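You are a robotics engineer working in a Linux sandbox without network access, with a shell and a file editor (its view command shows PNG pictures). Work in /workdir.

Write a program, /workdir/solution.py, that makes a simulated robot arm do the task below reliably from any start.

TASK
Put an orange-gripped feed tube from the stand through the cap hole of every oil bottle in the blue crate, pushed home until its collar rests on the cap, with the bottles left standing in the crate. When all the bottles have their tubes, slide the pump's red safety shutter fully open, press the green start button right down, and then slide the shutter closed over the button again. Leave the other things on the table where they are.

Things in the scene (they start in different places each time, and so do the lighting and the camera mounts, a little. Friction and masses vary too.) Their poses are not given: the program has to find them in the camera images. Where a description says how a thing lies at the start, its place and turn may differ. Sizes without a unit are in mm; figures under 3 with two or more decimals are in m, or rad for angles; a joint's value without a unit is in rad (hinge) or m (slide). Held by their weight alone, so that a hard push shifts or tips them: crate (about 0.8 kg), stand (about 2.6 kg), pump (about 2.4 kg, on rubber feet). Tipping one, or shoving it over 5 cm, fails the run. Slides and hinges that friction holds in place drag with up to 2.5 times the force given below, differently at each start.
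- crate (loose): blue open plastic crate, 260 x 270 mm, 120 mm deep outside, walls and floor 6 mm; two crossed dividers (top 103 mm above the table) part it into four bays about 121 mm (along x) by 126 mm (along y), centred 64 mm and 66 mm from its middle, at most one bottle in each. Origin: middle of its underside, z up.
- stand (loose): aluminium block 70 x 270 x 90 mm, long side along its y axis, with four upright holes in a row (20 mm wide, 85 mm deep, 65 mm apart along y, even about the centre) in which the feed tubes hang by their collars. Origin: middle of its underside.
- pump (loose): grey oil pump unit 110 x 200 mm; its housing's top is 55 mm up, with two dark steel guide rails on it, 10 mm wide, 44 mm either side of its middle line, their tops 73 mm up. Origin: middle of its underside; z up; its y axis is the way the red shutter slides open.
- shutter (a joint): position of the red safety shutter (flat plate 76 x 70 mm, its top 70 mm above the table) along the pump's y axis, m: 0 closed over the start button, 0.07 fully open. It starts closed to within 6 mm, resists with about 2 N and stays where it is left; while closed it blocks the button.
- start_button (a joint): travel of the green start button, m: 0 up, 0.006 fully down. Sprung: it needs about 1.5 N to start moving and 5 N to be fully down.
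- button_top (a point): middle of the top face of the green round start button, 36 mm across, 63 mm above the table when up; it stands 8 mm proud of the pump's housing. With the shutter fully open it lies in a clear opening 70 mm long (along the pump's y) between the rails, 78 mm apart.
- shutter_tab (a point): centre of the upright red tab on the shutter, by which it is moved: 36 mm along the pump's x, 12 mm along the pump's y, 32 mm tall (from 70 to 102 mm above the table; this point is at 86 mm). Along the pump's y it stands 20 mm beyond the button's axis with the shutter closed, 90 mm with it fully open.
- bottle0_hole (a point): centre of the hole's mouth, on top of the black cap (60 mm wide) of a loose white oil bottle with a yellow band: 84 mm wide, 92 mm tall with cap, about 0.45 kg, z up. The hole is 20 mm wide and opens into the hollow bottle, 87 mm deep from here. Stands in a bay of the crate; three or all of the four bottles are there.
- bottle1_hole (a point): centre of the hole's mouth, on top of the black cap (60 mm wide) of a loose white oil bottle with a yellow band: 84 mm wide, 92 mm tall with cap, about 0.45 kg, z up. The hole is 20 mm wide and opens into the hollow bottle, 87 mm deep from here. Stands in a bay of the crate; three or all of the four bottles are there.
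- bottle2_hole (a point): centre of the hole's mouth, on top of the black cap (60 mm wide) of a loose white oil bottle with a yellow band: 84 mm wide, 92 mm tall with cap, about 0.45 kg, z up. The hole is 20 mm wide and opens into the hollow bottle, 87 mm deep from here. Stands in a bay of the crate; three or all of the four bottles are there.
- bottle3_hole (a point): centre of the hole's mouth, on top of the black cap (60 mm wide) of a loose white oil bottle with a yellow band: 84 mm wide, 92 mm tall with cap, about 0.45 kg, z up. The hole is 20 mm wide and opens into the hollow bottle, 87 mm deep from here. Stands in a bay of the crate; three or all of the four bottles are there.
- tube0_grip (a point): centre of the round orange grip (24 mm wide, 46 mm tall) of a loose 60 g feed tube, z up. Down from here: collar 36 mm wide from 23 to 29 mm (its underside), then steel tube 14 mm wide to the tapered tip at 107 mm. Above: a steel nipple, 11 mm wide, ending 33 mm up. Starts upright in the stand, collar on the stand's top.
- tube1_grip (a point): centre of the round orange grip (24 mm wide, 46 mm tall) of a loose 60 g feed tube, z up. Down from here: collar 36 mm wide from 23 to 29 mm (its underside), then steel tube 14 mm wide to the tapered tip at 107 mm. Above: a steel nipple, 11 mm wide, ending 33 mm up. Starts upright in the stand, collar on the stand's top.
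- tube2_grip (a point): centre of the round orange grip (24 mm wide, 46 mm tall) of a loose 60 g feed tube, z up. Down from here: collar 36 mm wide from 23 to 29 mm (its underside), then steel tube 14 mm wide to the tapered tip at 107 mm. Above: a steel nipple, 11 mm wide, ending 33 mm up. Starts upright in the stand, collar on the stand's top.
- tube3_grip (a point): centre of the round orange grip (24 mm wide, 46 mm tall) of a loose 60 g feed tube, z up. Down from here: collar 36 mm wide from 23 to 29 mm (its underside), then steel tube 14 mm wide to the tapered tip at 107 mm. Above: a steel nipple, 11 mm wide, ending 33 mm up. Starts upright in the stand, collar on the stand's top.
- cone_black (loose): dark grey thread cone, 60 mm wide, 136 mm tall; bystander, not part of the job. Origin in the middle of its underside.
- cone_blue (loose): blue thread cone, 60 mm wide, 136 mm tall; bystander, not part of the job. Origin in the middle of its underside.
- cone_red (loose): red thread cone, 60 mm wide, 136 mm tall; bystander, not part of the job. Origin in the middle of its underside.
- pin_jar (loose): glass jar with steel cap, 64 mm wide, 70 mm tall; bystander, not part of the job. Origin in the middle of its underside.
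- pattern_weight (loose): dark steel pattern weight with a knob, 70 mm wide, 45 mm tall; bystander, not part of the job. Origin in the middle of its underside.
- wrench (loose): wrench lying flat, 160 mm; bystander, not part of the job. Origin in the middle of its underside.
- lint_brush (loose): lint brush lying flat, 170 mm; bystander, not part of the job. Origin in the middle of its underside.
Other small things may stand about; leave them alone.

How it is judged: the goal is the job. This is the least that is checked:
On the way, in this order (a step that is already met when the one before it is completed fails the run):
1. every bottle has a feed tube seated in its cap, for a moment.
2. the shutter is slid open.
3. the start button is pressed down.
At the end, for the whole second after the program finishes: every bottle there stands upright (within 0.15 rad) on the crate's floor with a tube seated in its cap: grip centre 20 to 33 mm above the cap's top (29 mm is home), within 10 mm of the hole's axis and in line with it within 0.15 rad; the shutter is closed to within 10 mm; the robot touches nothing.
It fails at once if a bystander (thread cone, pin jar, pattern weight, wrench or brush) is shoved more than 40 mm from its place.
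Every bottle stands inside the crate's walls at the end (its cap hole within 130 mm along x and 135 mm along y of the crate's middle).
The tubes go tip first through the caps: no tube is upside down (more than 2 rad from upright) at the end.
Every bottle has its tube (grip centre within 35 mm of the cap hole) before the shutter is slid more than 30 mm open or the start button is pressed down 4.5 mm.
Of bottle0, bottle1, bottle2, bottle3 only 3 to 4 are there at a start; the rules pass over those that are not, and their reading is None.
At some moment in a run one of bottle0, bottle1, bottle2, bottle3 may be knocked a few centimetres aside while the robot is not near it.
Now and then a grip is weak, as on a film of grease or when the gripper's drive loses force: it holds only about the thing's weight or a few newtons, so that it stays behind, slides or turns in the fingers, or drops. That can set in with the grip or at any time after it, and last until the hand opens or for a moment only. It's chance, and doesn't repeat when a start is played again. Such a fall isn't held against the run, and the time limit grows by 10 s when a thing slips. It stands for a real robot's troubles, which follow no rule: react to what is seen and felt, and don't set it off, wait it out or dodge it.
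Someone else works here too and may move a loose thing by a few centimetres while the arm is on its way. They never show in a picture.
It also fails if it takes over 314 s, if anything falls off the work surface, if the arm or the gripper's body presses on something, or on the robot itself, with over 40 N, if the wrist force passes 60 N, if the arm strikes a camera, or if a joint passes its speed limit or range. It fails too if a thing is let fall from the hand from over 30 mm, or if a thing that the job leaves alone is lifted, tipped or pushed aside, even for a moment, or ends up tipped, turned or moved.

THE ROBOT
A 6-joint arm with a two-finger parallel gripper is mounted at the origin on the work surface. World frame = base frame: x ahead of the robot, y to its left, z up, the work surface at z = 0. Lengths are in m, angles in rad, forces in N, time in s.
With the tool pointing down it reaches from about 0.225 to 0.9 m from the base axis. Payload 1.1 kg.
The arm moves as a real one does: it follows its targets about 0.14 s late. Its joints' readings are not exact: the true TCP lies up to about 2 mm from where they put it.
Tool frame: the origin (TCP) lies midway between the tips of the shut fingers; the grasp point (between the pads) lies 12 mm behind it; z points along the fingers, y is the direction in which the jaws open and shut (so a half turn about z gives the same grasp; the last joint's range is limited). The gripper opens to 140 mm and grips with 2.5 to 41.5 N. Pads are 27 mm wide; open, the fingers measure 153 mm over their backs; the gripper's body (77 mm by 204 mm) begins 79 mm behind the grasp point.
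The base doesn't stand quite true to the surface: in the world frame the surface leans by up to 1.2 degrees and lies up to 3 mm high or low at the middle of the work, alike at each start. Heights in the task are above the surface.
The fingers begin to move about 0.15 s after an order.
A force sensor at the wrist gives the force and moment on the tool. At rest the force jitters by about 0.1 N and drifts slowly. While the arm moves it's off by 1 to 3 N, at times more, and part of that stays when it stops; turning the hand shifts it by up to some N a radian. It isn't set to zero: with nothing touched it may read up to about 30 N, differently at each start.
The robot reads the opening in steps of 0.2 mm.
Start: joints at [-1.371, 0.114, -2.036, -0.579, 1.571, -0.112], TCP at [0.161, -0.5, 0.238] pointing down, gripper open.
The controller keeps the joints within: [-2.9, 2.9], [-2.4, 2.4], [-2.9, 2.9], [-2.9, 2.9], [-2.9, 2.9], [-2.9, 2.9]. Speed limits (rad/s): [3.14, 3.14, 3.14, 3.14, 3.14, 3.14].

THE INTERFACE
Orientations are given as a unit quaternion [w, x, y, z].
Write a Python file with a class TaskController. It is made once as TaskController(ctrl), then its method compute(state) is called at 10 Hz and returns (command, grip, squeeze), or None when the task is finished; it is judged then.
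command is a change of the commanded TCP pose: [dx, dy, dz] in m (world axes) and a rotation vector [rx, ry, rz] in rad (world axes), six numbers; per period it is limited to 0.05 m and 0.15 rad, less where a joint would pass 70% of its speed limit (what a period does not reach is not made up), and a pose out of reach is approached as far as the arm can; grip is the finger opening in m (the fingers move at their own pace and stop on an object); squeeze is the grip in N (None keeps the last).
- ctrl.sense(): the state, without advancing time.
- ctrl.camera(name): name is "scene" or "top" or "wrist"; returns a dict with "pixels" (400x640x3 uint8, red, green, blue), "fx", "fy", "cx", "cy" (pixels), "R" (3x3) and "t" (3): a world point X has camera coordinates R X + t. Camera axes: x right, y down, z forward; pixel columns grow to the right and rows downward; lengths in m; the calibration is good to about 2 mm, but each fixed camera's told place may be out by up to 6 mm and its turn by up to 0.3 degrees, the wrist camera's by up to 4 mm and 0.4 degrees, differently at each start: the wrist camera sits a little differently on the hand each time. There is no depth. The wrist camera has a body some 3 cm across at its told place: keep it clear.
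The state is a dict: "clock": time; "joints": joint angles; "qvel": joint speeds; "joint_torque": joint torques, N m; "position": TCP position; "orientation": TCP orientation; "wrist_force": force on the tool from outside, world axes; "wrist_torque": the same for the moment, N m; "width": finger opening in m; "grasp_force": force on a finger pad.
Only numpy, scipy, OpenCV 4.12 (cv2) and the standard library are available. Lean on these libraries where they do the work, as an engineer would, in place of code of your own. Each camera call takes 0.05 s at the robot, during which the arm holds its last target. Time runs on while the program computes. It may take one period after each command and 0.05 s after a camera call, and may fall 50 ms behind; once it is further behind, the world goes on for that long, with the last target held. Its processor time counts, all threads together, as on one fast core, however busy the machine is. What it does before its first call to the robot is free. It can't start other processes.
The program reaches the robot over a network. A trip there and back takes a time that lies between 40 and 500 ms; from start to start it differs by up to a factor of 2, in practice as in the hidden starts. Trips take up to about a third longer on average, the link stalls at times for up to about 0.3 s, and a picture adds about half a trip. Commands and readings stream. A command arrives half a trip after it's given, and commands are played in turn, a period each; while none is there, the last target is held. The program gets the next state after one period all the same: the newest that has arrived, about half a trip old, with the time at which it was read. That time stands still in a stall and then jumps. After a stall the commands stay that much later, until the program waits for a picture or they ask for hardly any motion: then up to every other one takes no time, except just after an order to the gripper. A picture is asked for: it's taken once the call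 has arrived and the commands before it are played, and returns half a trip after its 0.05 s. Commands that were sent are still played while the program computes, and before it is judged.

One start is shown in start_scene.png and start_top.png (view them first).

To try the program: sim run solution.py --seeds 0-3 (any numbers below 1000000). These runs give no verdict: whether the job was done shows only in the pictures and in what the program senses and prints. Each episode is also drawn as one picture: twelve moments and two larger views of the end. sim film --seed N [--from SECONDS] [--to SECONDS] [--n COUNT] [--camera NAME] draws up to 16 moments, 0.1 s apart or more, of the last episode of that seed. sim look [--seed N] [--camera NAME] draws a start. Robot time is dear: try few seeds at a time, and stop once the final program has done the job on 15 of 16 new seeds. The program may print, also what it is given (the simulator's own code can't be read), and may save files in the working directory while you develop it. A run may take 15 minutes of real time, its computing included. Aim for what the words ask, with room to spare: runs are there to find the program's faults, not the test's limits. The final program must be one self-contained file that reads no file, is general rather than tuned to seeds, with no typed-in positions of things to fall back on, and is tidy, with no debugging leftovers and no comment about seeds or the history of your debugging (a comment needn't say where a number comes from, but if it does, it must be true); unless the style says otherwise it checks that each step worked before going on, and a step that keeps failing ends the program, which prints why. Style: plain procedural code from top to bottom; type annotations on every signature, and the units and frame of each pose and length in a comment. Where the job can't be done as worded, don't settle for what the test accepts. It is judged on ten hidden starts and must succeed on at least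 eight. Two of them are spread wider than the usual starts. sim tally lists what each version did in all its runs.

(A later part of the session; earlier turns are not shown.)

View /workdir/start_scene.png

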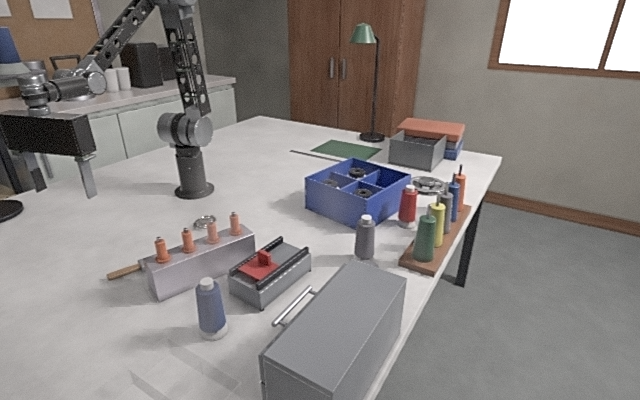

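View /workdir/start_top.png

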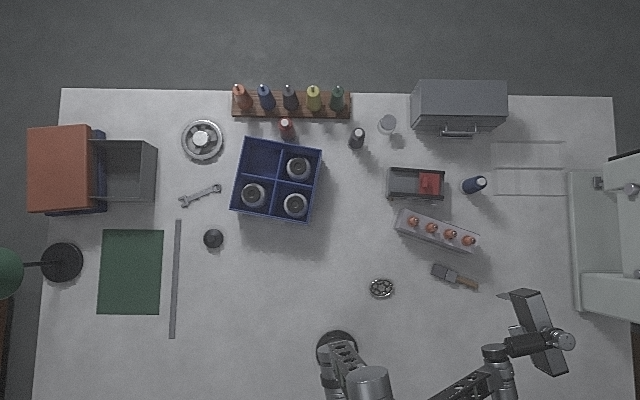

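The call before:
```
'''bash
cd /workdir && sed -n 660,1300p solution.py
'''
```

```text
def best_yaw(merits: Array) -> float:
    """The one of YAWS (rad, table frame) with the highest merit."""
    if merits.max() == -np.inf:
        raise StepFailed("there is no room for the hand where the tube has to go")
    return YAWS[merits.argmax()]


def fit_to_insert(held: Tube) -> bool:
    """Whether a tube held so (tool frame) can be stood upright with its shaft free."""
    return abs(pitch_of(held)) < MAX_TILT + 0.1 and held.centre @ held.axis < 0.035


def plan_grasp(scene: Scene, tube: Tube, needed: bool) -> tuple[Rotation, Tube, float] | None:
    """Tool attitude (table frame), the tube as held (tool frame) and opening (m) to take it.

    A grasp that is fit to insert with is preferred. One that comes near the clutter is taken
    only if the job cannot be done without this tube (`needed`).
    """
    upright = Rotation.from_euler("ZY", [azimuth(tube.axis), np.arccos(tube.axis[2].clip(-1, 1))])
    angles = np.radians(list(product(range(0, 360, 10), range(-130, 131, 5), [180])))
    rots = upright * Rotation.from_euler("ZYX", angles)
    tilts, pitches = np.arccos((-rots.apply(UP)[:, 2]).clip(-1, 1)), abs(angles[:, 1])
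    plan, best = None, -np.inf
    # Where along the tube the pads go, how far they reach past its axis, and the opening (m).
    for along, reach, opening in ((0.0, 0.016, 0.042), (0.0, 0.0105, 0.042), (0.0, 0.008, 0.034),
                                  (0.012, 0.008, 0.034), (-0.07, 0.006, 0.028)):
        square_on = abs(pitches - np.pi / 2) < 0.6
        usable = np.flatnonzero((tilts < MAX_TILT) & (square_on | (along >= 0)))
        if len(usable) == 0:
            continue
        pitch = pitches[usable]
        depth = ((reach - PAD_HALF * abs(np.cos(pitch))) / np.sin(pitch).clip(0.1))
        depth = np.where(pitch < 0.5, PAD_DEPTH, depth.clip(0.0, PAD_DEPTH))  # m behind the TCP
        tcps = tube.centre + along * tube.axis + depth[:, None] * rots[usable].apply(UP)
        merit, safe = rate_poses(scene, tcps, rots[usable], opening)
        direct = (pitch < MAX_TILT) & (along >= 0)
        merit += np.where(direct, 3 - pitch ** 2, 0.0) - tilts[usable] ** 2
        merit += 50 * reach + 150 * (opening - 0.042) - 50 * min(abs(along), 0.02)
        merit[~(safe | needed)] = -np.inf
        k = int(merit.argmax())
        if merit[k] > best:
            rot, best = rots[int(usable[k])], merit[k]
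            held = Tube(rot.inv().apply(tube.centre - tcps[k]), rot.inv().apply(tube.axis))
            plan = rot, held, opening
    return plan


# ------------------------------------------------------------------------- moving and sensing

def tcp(rig: Rig) -> Array:
    """The TCP as last read (m, table frame)."""
    return rig.table_rot.inv().apply(rig.state["position"] - rig.table_pos)


def force(rig: Rig) -> Array:
    """The wrist force as last read, offset included (N, table frame)."""
    return rig.table_rot.inv().apply(rig.state["wrist_force"])


def holding(rig: Rig) -> bool:
    """Whether something keeps the fingers apart."""
    return rig.state["width"] > 0.006


def command(rig: Rig, shift: Array = STILL, turn: Array = STILL) -> Command:
    """One period's command for a shift (m) and a rotation vector (rad) in the table frame."""
    rig.pos, rig.rot = rig.pos + shift, Rotation.from_rotvec(turn) * rig.rot
    return rig.table_rot.apply([shift, turn]).ravel(), rig.opening, rig.squeeze


def pause(rig: Rig, seconds: float) -> Generator[Command]:
    """Hold still."""
    for _ in range(round(seconds / PERIOD)):
        yield command(rig)


def smooth_phases(length: float, angle: float, speed: float) -> Array:
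    """From 0 to 1 by periods, for a gentle move of length (m) and angle (rad) at speed (m/s)."""
    seconds = max(1.5 * length / speed, np.sqrt(5 * length), 1.2 * angle, np.sqrt(angle))
    phase = np.linspace(0, 1, int(seconds / PERIOD) + 2)
    return phase ** 2 * (3 - 2 * phase)


def move(rig: Rig, pos: Array, rot: Rotation | None = None, speed: float = TOP_SPEED,
         ) -> Generator[Command]:
    """Go straight to pos (m) and rot (table frame), at up to speed (m/s)."""
    shift = pos - rig.pos
    turn = STILL if rot is None else (rot * rig.rot.inv()).as_rotvec()
    for share in np.diff(smooth_phases(np.linalg.norm(shift), np.linalg.norm(turn), speed)):
        yield command(rig, share * shift, share * turn)


def swing(rig: Rig, pos: Array, rot: Rotation) -> Generator[Command]:
    """Go to pos (m) and rot (table frame), as straight as the range of the arm's joints allows."""
    start, end = arm_coordinates(np.array([rig.pos, pos]), Rotation.concatenate([rig.rot, rot]))
    change = end - start
    length = max(np.linalg.norm(pos - rig.pos), 2 * abs(change[1]))  # m
    angle = max(np.linalg.norm(change[3:]), abs(change[0]), (rot * rig.rot.inv()).magnitude())
    phases = smooth_phases(length, angle, TOP_SPEED)[1:]
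    path = start + np.outer(phases, change)
    bulge = np.hypot(*pos[:2]) * (1 - np.cos(change[0] / 2))  # m, of the arc over its chord
    spare = max(min(start[1], end[1]) - MIN_REACH, 0.0)  # m
    path[:, 1] -= min(bulge, spare) * 4 * phases * (1 - phases)
    tcps, rots, _ = arm_poses(path)
    for k, waypoint in enumerate(tcps):
        yield command(rig, waypoint - rig.pos, (rots[k] * rig.rot.inv()).as_rotvec())


def travel(rig: Rig, pos: Array, rot: Rotation) -> Generator[Command]:
    """Go to pos (m) and rot (table frame) over the top of things."""
    lowest = TRAVEL_Z if holding(rig) and rig.opening == 0 else PASS_Z
    if rig.pos[2] < lowest - 0.01:
        yield from move(rig, at_height(rig.pos, lowest))
    yield from swing(rig, at_height(pos, max(pos[2], lowest)), rot)
    if pos[2] < lowest:
        yield from move(rig, pos)


def push(rig: Rig, goal: Array, speed: float, limit: float) -> Generator[Command, None, bool]:
    """From rest, go towards goal (m, table frame) at speed (m/s); true if limit (N) stopped it.

    The command is kept only a little ahead of the readings, which bounds the force however
    late they come. After a stop the overshoot is taken back, all but a light touch. Losing
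    what is held counts as a stop.
    """
    way = (goal - rig.pos) / np.linalg.norm(goal - rig.pos)
    lead = min(0.004 + 0.2 * speed, 0.011)  # m
    unloaded, waited, carrying = force(rig), 0.0, rig.opening == 0 and holding(rig)
    while (unloaded - force(rig)) @ way < limit and waited < 2.0 and (holding(rig) or not carrying):
        ahead, left = (rig.pos - tcp(rig)) @ way, (goal - rig.pos) @ way
        if left < 1e-6 and (ahead < 0.0007 or waited > 0.6):
            return False
        step = max(min(left, speed * PERIOD, lead - ahead), 0.0)
        waited = waited + PERIOD if step < 1e-4 else 0.0
        yield command(rig, step * way)
    yield command(rig, min((tcp(rig) - rig.pos) @ way + limit / 4000, 0.0) * way)
    return True


def picture(rig: Rig, name: str) -> View:
    """A picture with the camera's told pose, in the table frame."""
    camera = rig.ctrl.camera(name)
    K = np.array([[camera["fx"], 0, camera["cx"]], [0, camera["fy"], camera["cy"]], [0, 0, 1]])
    R, t = np.asarray(camera["R"]), np.asarray(camera["t"])
    return View(camera["pixels"], K, R @ rig.table_rot.as_matrix(), R @ rig.table_pos + t)


def look(rig: Rig) -> Generator[Command, None, View]:
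    """Come to rest, take a calibrated wrist picture, and count on from the pose it was taken at."""
    yield from pause(rig, 0.4)
    told = picture(rig, "wrist")
    rig.pos = told.R.T @ (rig.mount_t - told.t)
    rig.rot = Rotation.from_matrix(told.R.T @ rig.mount_R)
    yield command(rig)
    turn = Rotation.from_rotvec(rig.mount_fix[3:]).as_matrix()
    return View(told.pixels, told.K, turn @ told.R, turn @ told.t + rig.mount_fix[:3])


def look_at(rig: Rig, point: Array, distance: float, yaw: float, tilt: float = CAMERA_DOWN,
            ) -> Generator[Command, None, View]:
    """Look at a point (m, table frame) from a distance (m), the tool at down(yaw, tilt) (rad)."""
    rot = down(yaw, tilt)
    in_tool = rig.mount_R.T @ (distance * np.array([0.0, -0.05, 1.0]) - rig.mount_t)
    arm = arm_coordinates(np.array([point - rot.apply(in_tool)]), Rotation.concatenate([rot]))
    arm[:, 1] = arm[:, 1].clip(MIN_REACH)
    yield from travel(rig, arm_poses(arm)[0][0], rot)
    return (yield from look(rig))


def look_twice(rig: Rig, point: Array, distance: float, yaw: float,
               ) -> Generator[Command, None, list[View]]:
    """Look down from either side of a point (m, table frame), from a distance (m), at yaw (rad)."""
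    views = []
    for aside in (-0.05, 0.05):  # m
        view = yield from look_at(rig, point + aside * heading(yaw + np.pi / 2), distance, yaw)
        views.append(view)
    return views


# ----------------------------------------------------------------------------------- the job

def start_rig(ctrl: Any) -> Rig:
    """The robot at rest, with the wrist camera's told place on the hand."""
    state, camera = ctrl.sense(), ctrl.camera("wrist")
    pos = np.array(state["position"])  # m, world frame
    rot = Rotation.from_quat(state["orientation"], scalar_first=True)
    R, t = np.asarray(camera["R"]), np.asarray(camera["t"])
    return Rig(ctrl, state, pos, rot, R @ rot.as_matrix(), R @ pos + t)


def survey_table(rig: Rig) -> Generator[Command, None, Scene]:
    """Find crate, stand and pump roughly, with the top camera."""
    for _ in range(3):
        top = picture(rig, "top")
        blue = find_patches(top, BLUE, at_height(MAP_CENTRE, RIM_Z), MAP_HALF, MAP_STEP)
        red = find_patches(top, RED, at_height(MAP_CENTRE, PLATE_Z), MAP_HALF, MAP_STEP)
        crate, plate = find_rectangle(blue, CRATE_SIZE), find_rectangle(red, PLATE_SIZE)
        row = find_tube_row(top)
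        if crate and plate and row:
            scene = Scene(crate, *row, plate.centre, find_slide(top, plate))
            map_clutter(top, scene)
            return scene
        yield from pause(rig, 0.5)
    raise StepFailed("the top camera does not show the crate, the shutter and the four tubes")


def gather_sightings(rig: Rig, scene: Scene) -> Generator[Command, None, list[tuple[View, Array]]]:
    """Nipples and cap holes (m, world frame), seen with the hand turned, tilted and shifted."""
    # The hand's turn and tilt (rad) and its sideways shift (m) for each picture.
    poses = [(-1.1, -0.1, 0.0), (0.0, -0.3, -0.1), (0.0, 0.25, 0.0), (0.0, -0.3, 0.1),
             (1.1, -0.1, 0.0)]
    sightings = []
    for middle, distance, find, order in (
            (scene.stand, 0.28, find_nipples, poses),
            (at_height(scene.crate.centre, CAP_Z), 0.34, find_holes, poses[::-1])):
        for turn, tilt, aside in order:
            target = middle + aside * heading(azimuth(middle) + np.pi / 2)
            view = yield from look_at(rig, target, distance, azimuth(middle) + turn, tilt)
            sightings += [(view, point) for point in find(view, middle)]
    return sightings


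def adjust_bundle(sightings: list[tuple[View, Array]]) -> Array | None:
    """What makes the sightings (m, world frame) of marks of known height agree, if anything does.

    The result is the wrist camera's shift (m) and turn (rad) in its own frame, then the table
    frame's lean about x and y (rad) and its lift (m) in the world frame.
    """
    if len(sightings) < 20:
        return None
    points = np.array([point for _, point in sightings])
    which = fclusterdata(points, 0.02, "distance") - 1
    marks = np.array([points[which == k].mean(axis=0) for k in range(which.max() + 1)])
    pixels = np.array([project(view, point) for view, point in sightings])
    Rs, ts = np.array([v.R for v, _ in sightings]), np.array([v.t for v, _ in sightings])
    doubt = np.repeat([0.003, 0.005, 0.015], 3)  # how large each part of the result may well be

    def misfit(q: Array) -> Array:
        """Errors (px) for the result q[:9] and level shifts q[9:] of the marks (m, table frame)."""
        in_table = marks + np.pad(q[9:].reshape(-1, 2), ((0, 0), (0, 1)))
        in_world = Rotation.from_rotvec([q[6], q[7], 0.0]).apply(in_table) + q[8] * UP
        told = np.einsum("nij,nj->ni", Rs, in_world[which]) + ts
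        seen = (Rotation.from_rotvec(q[3:6]).apply(told) + q[:3]) @ sightings[0][0].K.T
        return np.r_[(seen[:, :2] / seen[:, 2:] - pixels).ravel(), 0.3 * q[:9] / doubt]

    fit = least_squares(misfit, np.zeros(9 + 2 * len(marks)), x_scale=0.003, loss="soft_l1")
    fit = least_squares(misfit, fit.x, x_scale=0.003, loss="cauchy", f_scale=0.5)
    return fit.x[:9] if np.percentile(abs(fit.fun), 92) < 1.0 else None


def calibrate(rig: Rig, scene: Scene) -> Generator[Command]:
    """Measure the wrist camera's mounting error and the table frame."""
    for _ in range(3):
        result = adjust_bundle((yield from gather_sightings(rig, scene)))
        if result is not None:
            rig.mount_fix = result[:6]
            rig.table_rot, rig.table_pos = Rotation.from_rotvec([*result[6:8], 0]), result[8] * UP
            yield from look(rig)
            return
        print("The calibration pictures do not agree; something may have been moved.")
    raise StepFailed("the wrist camera cannot be calibrated on the nipples and caps")


def survey_crate(rig: Rig, scene: Scene) -> Generator[Command]:
    """Update the crate's pose, its bottles, their open holes and their seated tubes."""
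    for _ in range(3):
        before = scene.crate.centre
        views = yield from look_twice(rig, before, 0.35,
                                      facing_out(scene.crate.yaw, np.pi / 2, before))
        blue = [patch for view in views for patch in find_patches(view, BLUE, before, 0.26, 0.001)]
        crate = find_rectangle(blue, CRATE_SIZE)
        if crate:
            scene.crate = crate
            scene.bottles = [bottle + crate.centre - before for bottle in scene.bottles]
            if apart(crate.centre, before) < 0.02:
                break
    else:
        raise StepFailed("the crate is not to be seen where it was")
    scene.seated, scene.holes = find_seated(views, crate), []
    for view in views:
        scene.holes += [hole for hole in find_holes(view, crate.centre) if in_a_bay(crate, hole)
                        and all(apart(hole, known) > 0.04 for known in scene.holes + scene.seated)]
    if not scene.bottles:
        scene.bottles = [bay for bay in bays(crate) if not shows_floor(views, bay)
                         or any(apart(hole, bay) < 0.04 for hole in scene.holes)]
        if not scene.bottles:
            raise StepFailed("no bottle is to be seen in the crate")
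    for point in scene.holes + scene.seated:
        scene.bottles[nearest(scene.bottles, point)] = at_height(point, CAP_Z)


def find_stock(view: View, scene: Scene) -> list[Array]:
    """Grip centres (m, table frame) of the tubes that a view shows in the stand."""
    return [nipple - NIPPLE_TOP * UP for nipple in find_nipples(view, scene.stand)
            if not in_a_bay(scene.crate, nipple)]
< truncated lines 296-323 >
..., rig.pos + (CARRY_Z - tip[2]) * UP)
    return held


def take_from_stand(rig: Rig, scene: Scene) -> Generator[Command, None, Tube | None]:
    """Take the tube nearest the pump, so that a spare one is out of the way there (tool frame)."""
    centre = scene.stock.pop(nearest(scene.stock, scene.plate))
    rig.opening = 0.05
    yield from travel(rig, at_height(centre, 0.19), down(scene.stand_yaw))
    view = yield from look(rig)
    seen = [grip for grip in find_stock(view, scene) if apart(grip, centre) < 0.02]
    if not seen:
        print("The tube is no longer where it was seen.")
        return None
    centre = seen[0]
    yield from move(rig, at_height(centre, STOCK_NIPPLE_Z + 0.008), down(scene.stand_yaw))
    yield from pause(rig, 0.3)
    if (yield from push(rig, centre - PAD_DEPTH * UP, 0.04, 7.0)):
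        print("The fingers met something on their way down to the tube.")
        return None
    return (yield from grasp_and_lift(rig, Tube(-PAD_DEPTH * UP, -UP), UP))


def measure_stray(rig: Rig, point: Array) -> Generator[Command, None, Tube | None]:
    """The pose of a tube with its grip near point (m, table frame), seen from four sides."""
    rig.opening = 0.14
    yaw, views = azimuth(point), []
    for ahead, aside in ((0.0, 0.13), (0.09, 0.0), (0.0, -0.13), (-0.11, 0.0)):  # m
        over = point + ahead * heading(yaw) + aside * heading(yaw + np.pi / 2)
        views.append((yield from look_at(rig, over, 0.41 - point[2], yaw)))
    return fit_stray(views, point)


def search_stray(rig: Rig, scene: Scene) -> Generator[Command, None, Tube | None]:
    """Search round the way from stand to crate for a fallen tube; its pose (table frame)."""
    rig.opening = 0.14
    middle = at_height(scene.stand + scene.crate.centre, 0.0) / 2
    tried = []
    for place in (middle, scene.crate.centre, scene.stand, 0.75 * middle, 1.35 * middle):
        views = yield from look_twice(rig, at_height(place, 0.0), 0.55, azimuth(place))
        strays = [point for point in find_strays(views, scene) if 0.25 < np.hypot(*point[:2]) < 0.78
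                  and apart(point, middle) < 0.5 and all(apart(point, t) > 0.03 for t in tried)]
        if strays:
            tried.append(strays[nearest(strays, middle)])
            tube = yield from measure_stray(rig, tried[-1])
            if tube:
                return tube
    return None


def lay_down(rig: Rig, scene: Scene, held: Tube) -> Generator[Command]:
    """Lay the held tube (tool frame) on the free place, where it can be taken by a better grasp."""
    spot = at_height(scene.clear_spot, 0.06)  # m, grip centre, table frame
    tilt = pitch_of(held) - np.copysign(np.pi / 2, pitch_of(held))
    to_nipple = YAWS + (np.pi if pitch_of(held) > 0 else 0.0)  # rad
    regrasp = [rate_attitudes(scene, Tube(STILL, -UP), at_height(spot, 0.025), yaws, lean)
               for yaws, lean in ((to_nipple, MAX_TILT), (to_nipple + np.pi, -MAX_TILT))]
    tips = np.array([spot - TIP * heading(yaw) for yaw in to_nipple])  # m, table frame
    crowded = over_clutter(scene, tips) | (clearance(scene, tips) < 0.02)
    merits = rate_attitudes(scene, held, spot, YAWS, tilt) + np.maximum(*regrasp) - 10 * crowded
    rot = down(best_yaw(merits), tilt)
    yield from travel(rig, spot - rot.apply(held.centre), rot)
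    yield from look(rig)
    yield from push(rig, at_height(spot, 0.015) - rot.apply(held.centre), 0.025, 3.0)
    rig.opening = 0.05
    yield from pause(rig, 0.7)
    yield from move(rig, at_height(rig.pos, TRAVEL_Z))


def take_stray(rig: Rig, scene: Scene, tube: Tube | None, needed: bool,
               ) -> Generator[Command, None, Tube | None]:
    """Pick up a fallen tube (table frame), if it was seen; how it is held (tool frame), or None."""
    if tube is None:
        print("No fallen tube is to be seen.")
        return None
    plan = plan_grasp(scene, tube, needed or not lies_flat(tube))  # it may be in the job's way
    if plan is None:
        print("There is no safe way to grasp the fallen tube.")
        return None
    rot, held, rig.opening = plan
    goal = tube.centre - rot.apply(held.centre)  # m, TCP, table frame
    before = goal - 0.025 * rot.apply(UP) + 0.015 * UP
    yield from travel(rig, before + 0.03 * UP, rot)
    yield from look(rig)
    for pos in (before, goal - 0.015 * rot.apply(UP), goal):
        if (yield from push(rig, pos, 0.02, 5.0)) and np.linalg.norm(tcp(rig) - goal) > 0.004:
            print("The fingers met something on their way down to the fallen tube.")
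            return None
    return (yield from grasp_and_lift(rig, held, tube.axis if tube.axis[2] > 0.7 else UP))


def hover(rig: Rig, scene: Scene, held: Tube, hole: Array) -> Generator[Command, None, View]:
    """Bring the held tube (tool frame) upright high over a hole (m, table frame), and look."""
    tilt = pitch_of(held)
    rot = down(best_yaw(rate_attitudes(scene, held, hole + HOME * UP, YAWS, tilt)), tilt)
    yield from travel(rig, at_height(hole, CARRY_Z + TIP) - rot.apply(held.centre), rot)
    return (yield from look(rig))


def insert(rig: Rig, scene: Scene, held: Tube) -> Generator[Command]:
    """Push the held tube (tool frame) home in the farthest waiting bottle, and let go of it."""
    waiting = [bottle for bottle in scene.bottles
               if all(apart(bottle, centre) > 0.04 for centre in scene.seated)]
    hole = waiting[int(np.argmax([apart(bottle, scene.stand) for bottle in waiting]))]
    for _ in range(4):
        holes = []
        if pitch_of(held) > -0.2:  # otherwise the hand would hide the hole
            view = yield from hover(rig, scene, held, hole)
            holes = [seen for seen in find_holes(view, hole) if apart(seen, hole) < 0.05]
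        if not holes:
            yield from survey_crate(rig, scene)
            holes = scene.holes
            if not holes:
                continue
            if holding(rig):
                view = yield from hover(rig, scene, held, holes[nearest(holes, hole)])
        held = measure_held(rig, view, held) if holding(rig) else None
        if held is None:
            print("The tube was lost on the way to the bottle.")
            return
        if not fit_to_insert(held):
            yield from lay_down(rig, scene, held)
            return
        hole = holes[nearest(holes, hole)]
        rot = Rotation.align_vectors(UP, rig.rot.apply(held.axis))[0] * rig.rot
        home = hole + HOME * UP - rot.apply(held.centre)  # m, TCP, table frame
        if apart(home, rig.pos) > 0.02:
            yield from move(rig, at_height(home, rig.pos[2]), rot)
        yield from move(rig, home + (TIP - HOME + 0.01) * UP, rot)
        yield from pause(rig, 0.3)
        if holding(rig) and not (yield from push(rig, home + 0.003 * UP, 0.04, 8.0)):
            yield from push(rig, home - 0.009 * UP, 0.008, 3.0)
        view = yield from look(rig)
        held = measure_held(rig, view, held)
        if held is None or (rig.pos + rig.rot.apply(held.centre))[2] < CAP_Z + HOME + 0.015:
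            rig.opening = 0.045
            yield from pause(rig, 0.6)
            return
        print("The tube did not go into the hole.")
        yield from move(rig, at_height(rig.pos, TRAVEL_Z), speed=0.2)
    raise StepFailed("the tube in the hand cannot be got into a bottle")


def fit_tubes(rig: Rig, scene: Scene) -> Generator[Command]:
    """Bring tubes, fallen ones first, until a look into the crate shows one in every bottle."""
    misses = 0  # tries in a row at a fallen tube that came to nothing
    for _ in range(12):
        yield from survey_crate(rig, scene)
        print(f"{len(scene.seated)} of {len(scene.bottles)} bottles have their tube.")
        if len(scene.seated) == len(scene.bottles) and not scene.holes:
            return
        yield from survey_stand(rig, scene)
        fallen = len(scene.stock) + len(scene.seated) < TUBE_COUNT
        needed = not scene.stock or not scene.holes
        if needed and misses >= 4:
            raise StepFailed("a fallen tube that is needed cannot be picked up")
        if needed or (fallen and misses == 0):
            tube = yield from search_stray(rig, scene)
            held = yield from take_stray(rig, scene, tube, needed)
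            if held and not fit_to_insert(held):
                yield from lay_down(rig, scene, held)
                tube = yield from measure_stray(rig, at_height(scene.clear_spot, COLLAR_RADIUS))
                held = yield from take_stray(rig, scene, tube, needed)
            misses = 0 if held else misses + 1
        else:
            held = yield from take_from_stand(rig, scene)
        if held and fit_to_insert(held):
            yield from insert(rig, scene, held)
        elif held:
            yield from lay_down(rig, scene, held)
        yield from move(rig, at_height(rig.pos, TRAVEL_Z))
        rig.opening = 0.14
    raise StepFailed("after many tries some bottle still has no tube")


def survey_pump(rig: Rig, scene: Scene) -> Generator[Command, None, Array | None]:
    """Update the shutter's pose from straight above it; the button (m, table) if any shows."""
    rig.opening = 0.14
    for _ in range(4):
        above = scene.plate
        yaw = facing_out(azimuth(scene.slide) + np.pi / 2, np.pi, above)
        view = yield from look_at(rig, above, 0.335, yaw)
        plate = find_rectangle(find_patches(view, RED, above, 0.16, FINE), PLATE_SIZE)
        if plate:
            scene.plate = plate.centre
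            if apart(plate.centre, above) < 0.025:
                break
    else:
        raise StepFailed("the shutter is not to be seen where it was")
    green = [patch for patch in
             find_patches(view, GREEN, at_height(plate.centre, BUTTON_Z), 0.11, FINE)
             if 0.015 < patch.size[1] < 0.05 and apart(patch.centre, plate.centre) < 0.08]
    if not green:
        scene.slide = find_slide(view, plate)
        return None
    button = green[np.argmax([patch.size.prod() for patch in green])]
    sides = np.array([heading(plate.yaw + k * np.pi / 2) for k in range(4)])
    scene.slide = sides[np.argmax(sides @ (plate.centre - button.centre))]
    covered = max(BUTTON_WIDTH - np.ptp(button.outline @ scene.slide[:2]), 0.0)  # m
    return button.centre + covered / 2 * scene.slide


def slide_shutter(rig: Rig, scene: Scene, stroke: float) -> Generator[Command]:
    """Straddle the tab and push it by up to stroke (m, opening positive), gently to its stop."""
    slack = 0.006  # m between each pad and the tab
    way = np.sign(stroke) * scene.slide
    tab = at_height(scene.plate + TAB_OFFSET * scene.slide, PLATE_Z + 0.013)  # m, TCP, table frame
    rig.opening, rig.squeeze = TAB_THICKNESS + 2 * slack, 30.0
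    yaw = facing_out(azimuth(scene.slide) + np.pi / 2, np.pi, tab)
    yield from travel(rig, at_height(tab, TAB_TOP_Z + 0.012), down(yaw))
    yield from look(rig)
    yield from move(rig, at_height(tab, TAB_TOP_Z + 0.008), down(yaw))
    if not (yield from push(rig, tab, 0.03, 6.0)):
        end = tab + (abs(stroke) + slack) * way
        long_way = abs(stroke) > 0.01
        if long_way:
            yield from push(rig, end - 0.008 * way, 0.04, 10.0)
        yield from push(rig, end + 0.002 * way, 0.006, 2.5 if long_way else 7.0)
        yield from pause(rig, 0.3)
        scene.plate = at_height(tcp(rig) - slack * way - TAB_OFFSET * scene.slide, PLATE_Z)
        yield from move(rig, rig.pos - slack * way)
    yield from move(rig, at_height(rig.pos, PASS_Z))


def open_shutter(rig: Rig, scene: Scene) -> Generator[Command, None, Array]:
    """Open the shutter until it is seen fully open; returns the button's top (m, table frame)."""
    yield from survey_pump(rig, scene)
    opened = 0.0  # m
    for _ in range(4):
        yield from slide_shutter(rig, scene, max(SHUTTER_STROKE - opened, 0.001))
        button = yield from survey_pump(rig, scene)
        before, opened = opened, 0.0 if button is None else (scene.plate - button) @ scene.slide
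        at_its_stop = opened > SHUTTER_STROKE - 0.004 and opened - before < 0.001
        if opened > SHUTTER_STROKE - 0.0015 or at_its_stop:
            print(f"The shutter is {1000 * opened:.1f} mm open.")
            return button
    raise StepFailed("the shutter does not open fully")


def press_button(rig: Rig, scene: Scene, button: Array) -> Generator[Command, None, Array]:
    """Press the button (m, table frame) harder than its spring can push; returns its place."""
    for _ in range(3):
        rig.opening = 0.0
        yaw = facing_out(azimuth(scene.slide) + np.pi / 2, np.pi, button)
        yield from travel(rig, at_height(button, TAB_TOP_Z + 0.01), down(yaw))
        yield from look(rig)
        stopped = False
        if not (yield from push(rig, button + 0.005 * UP, 0.04, 6.0)):
            yield from pause(rig, 0.3)
            stopped = yield from push(rig, button - (BUTTON_STROKE + 0.007) * UP, 0.005, 7.5)
            yield from pause(rig, 0.5)
        depth = BUTTON_Z - tcp(rig)[2]  # m
        yield from move(rig, at_height(rig.pos, PASS_Z))
        seen = yield from survey_pump(rig, scene)
        if seen is None:
            raise StepFailed("the button is no longer to be seen")
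        if stopped and depth > BUTTON_STROKE / 4 and apart(seen, button) < 0.012:
            print(f"The button bottomed {1000 * depth:.1f} mm down.")
            return seen
        button = seen
    raise StepFailed("the button does not go right down")


def close_shutter(rig: Rig, scene: Scene, button: Array) -> Generator[Command]:
    """Close the shutter until it is seen to lie over the button (m, table frame)."""
    for _ in range(4):
        yield from slide_shutter(rig, scene, (button - scene.plate) @ scene.slide)
        seen = yield from survey_pump(rig, scene)
        button = button if seen is None else seen
        opened = (scene.plate - button) @ scene.slide  # m
        if opened < 0.003:
            print(f"The shutter is closed to within {1000 * abs(opened):.1f} mm.")
            return
    raise StepFailed("the shutter does not close")


def do_job(rig: Rig) -> Generator[Command]:
    """The whole job, in order."""
    scene = yield from survey_table(rig)
    yield from calibrate(rig, scene)
    yield from fit_tubes(rig, scene)
    button = yield from open_shutter(rig, scene)
    button = yield from press_button(rig, scene, button)
    yield from close_shutter(rig, scene, button)
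    print("Done.")


class TaskController:
    """Hands the job's commands to the robot, one per period."""

    def __init__(self, ctrl: Any) -> None:
        cv2.setNumThreads(1)
        self.rig = start_rig(ctrl)
        self.job = do_job(self.rig)

    def compute(self, state: dict[str, Any]) -> Command | None:
        """The next command, or None once the job is done or given up."""
        self.rig.state = state
        try:
            return next(self.job, None)
        except StepFailed as failure:
            print(f"Stopped: {failure}.")
            return None
```

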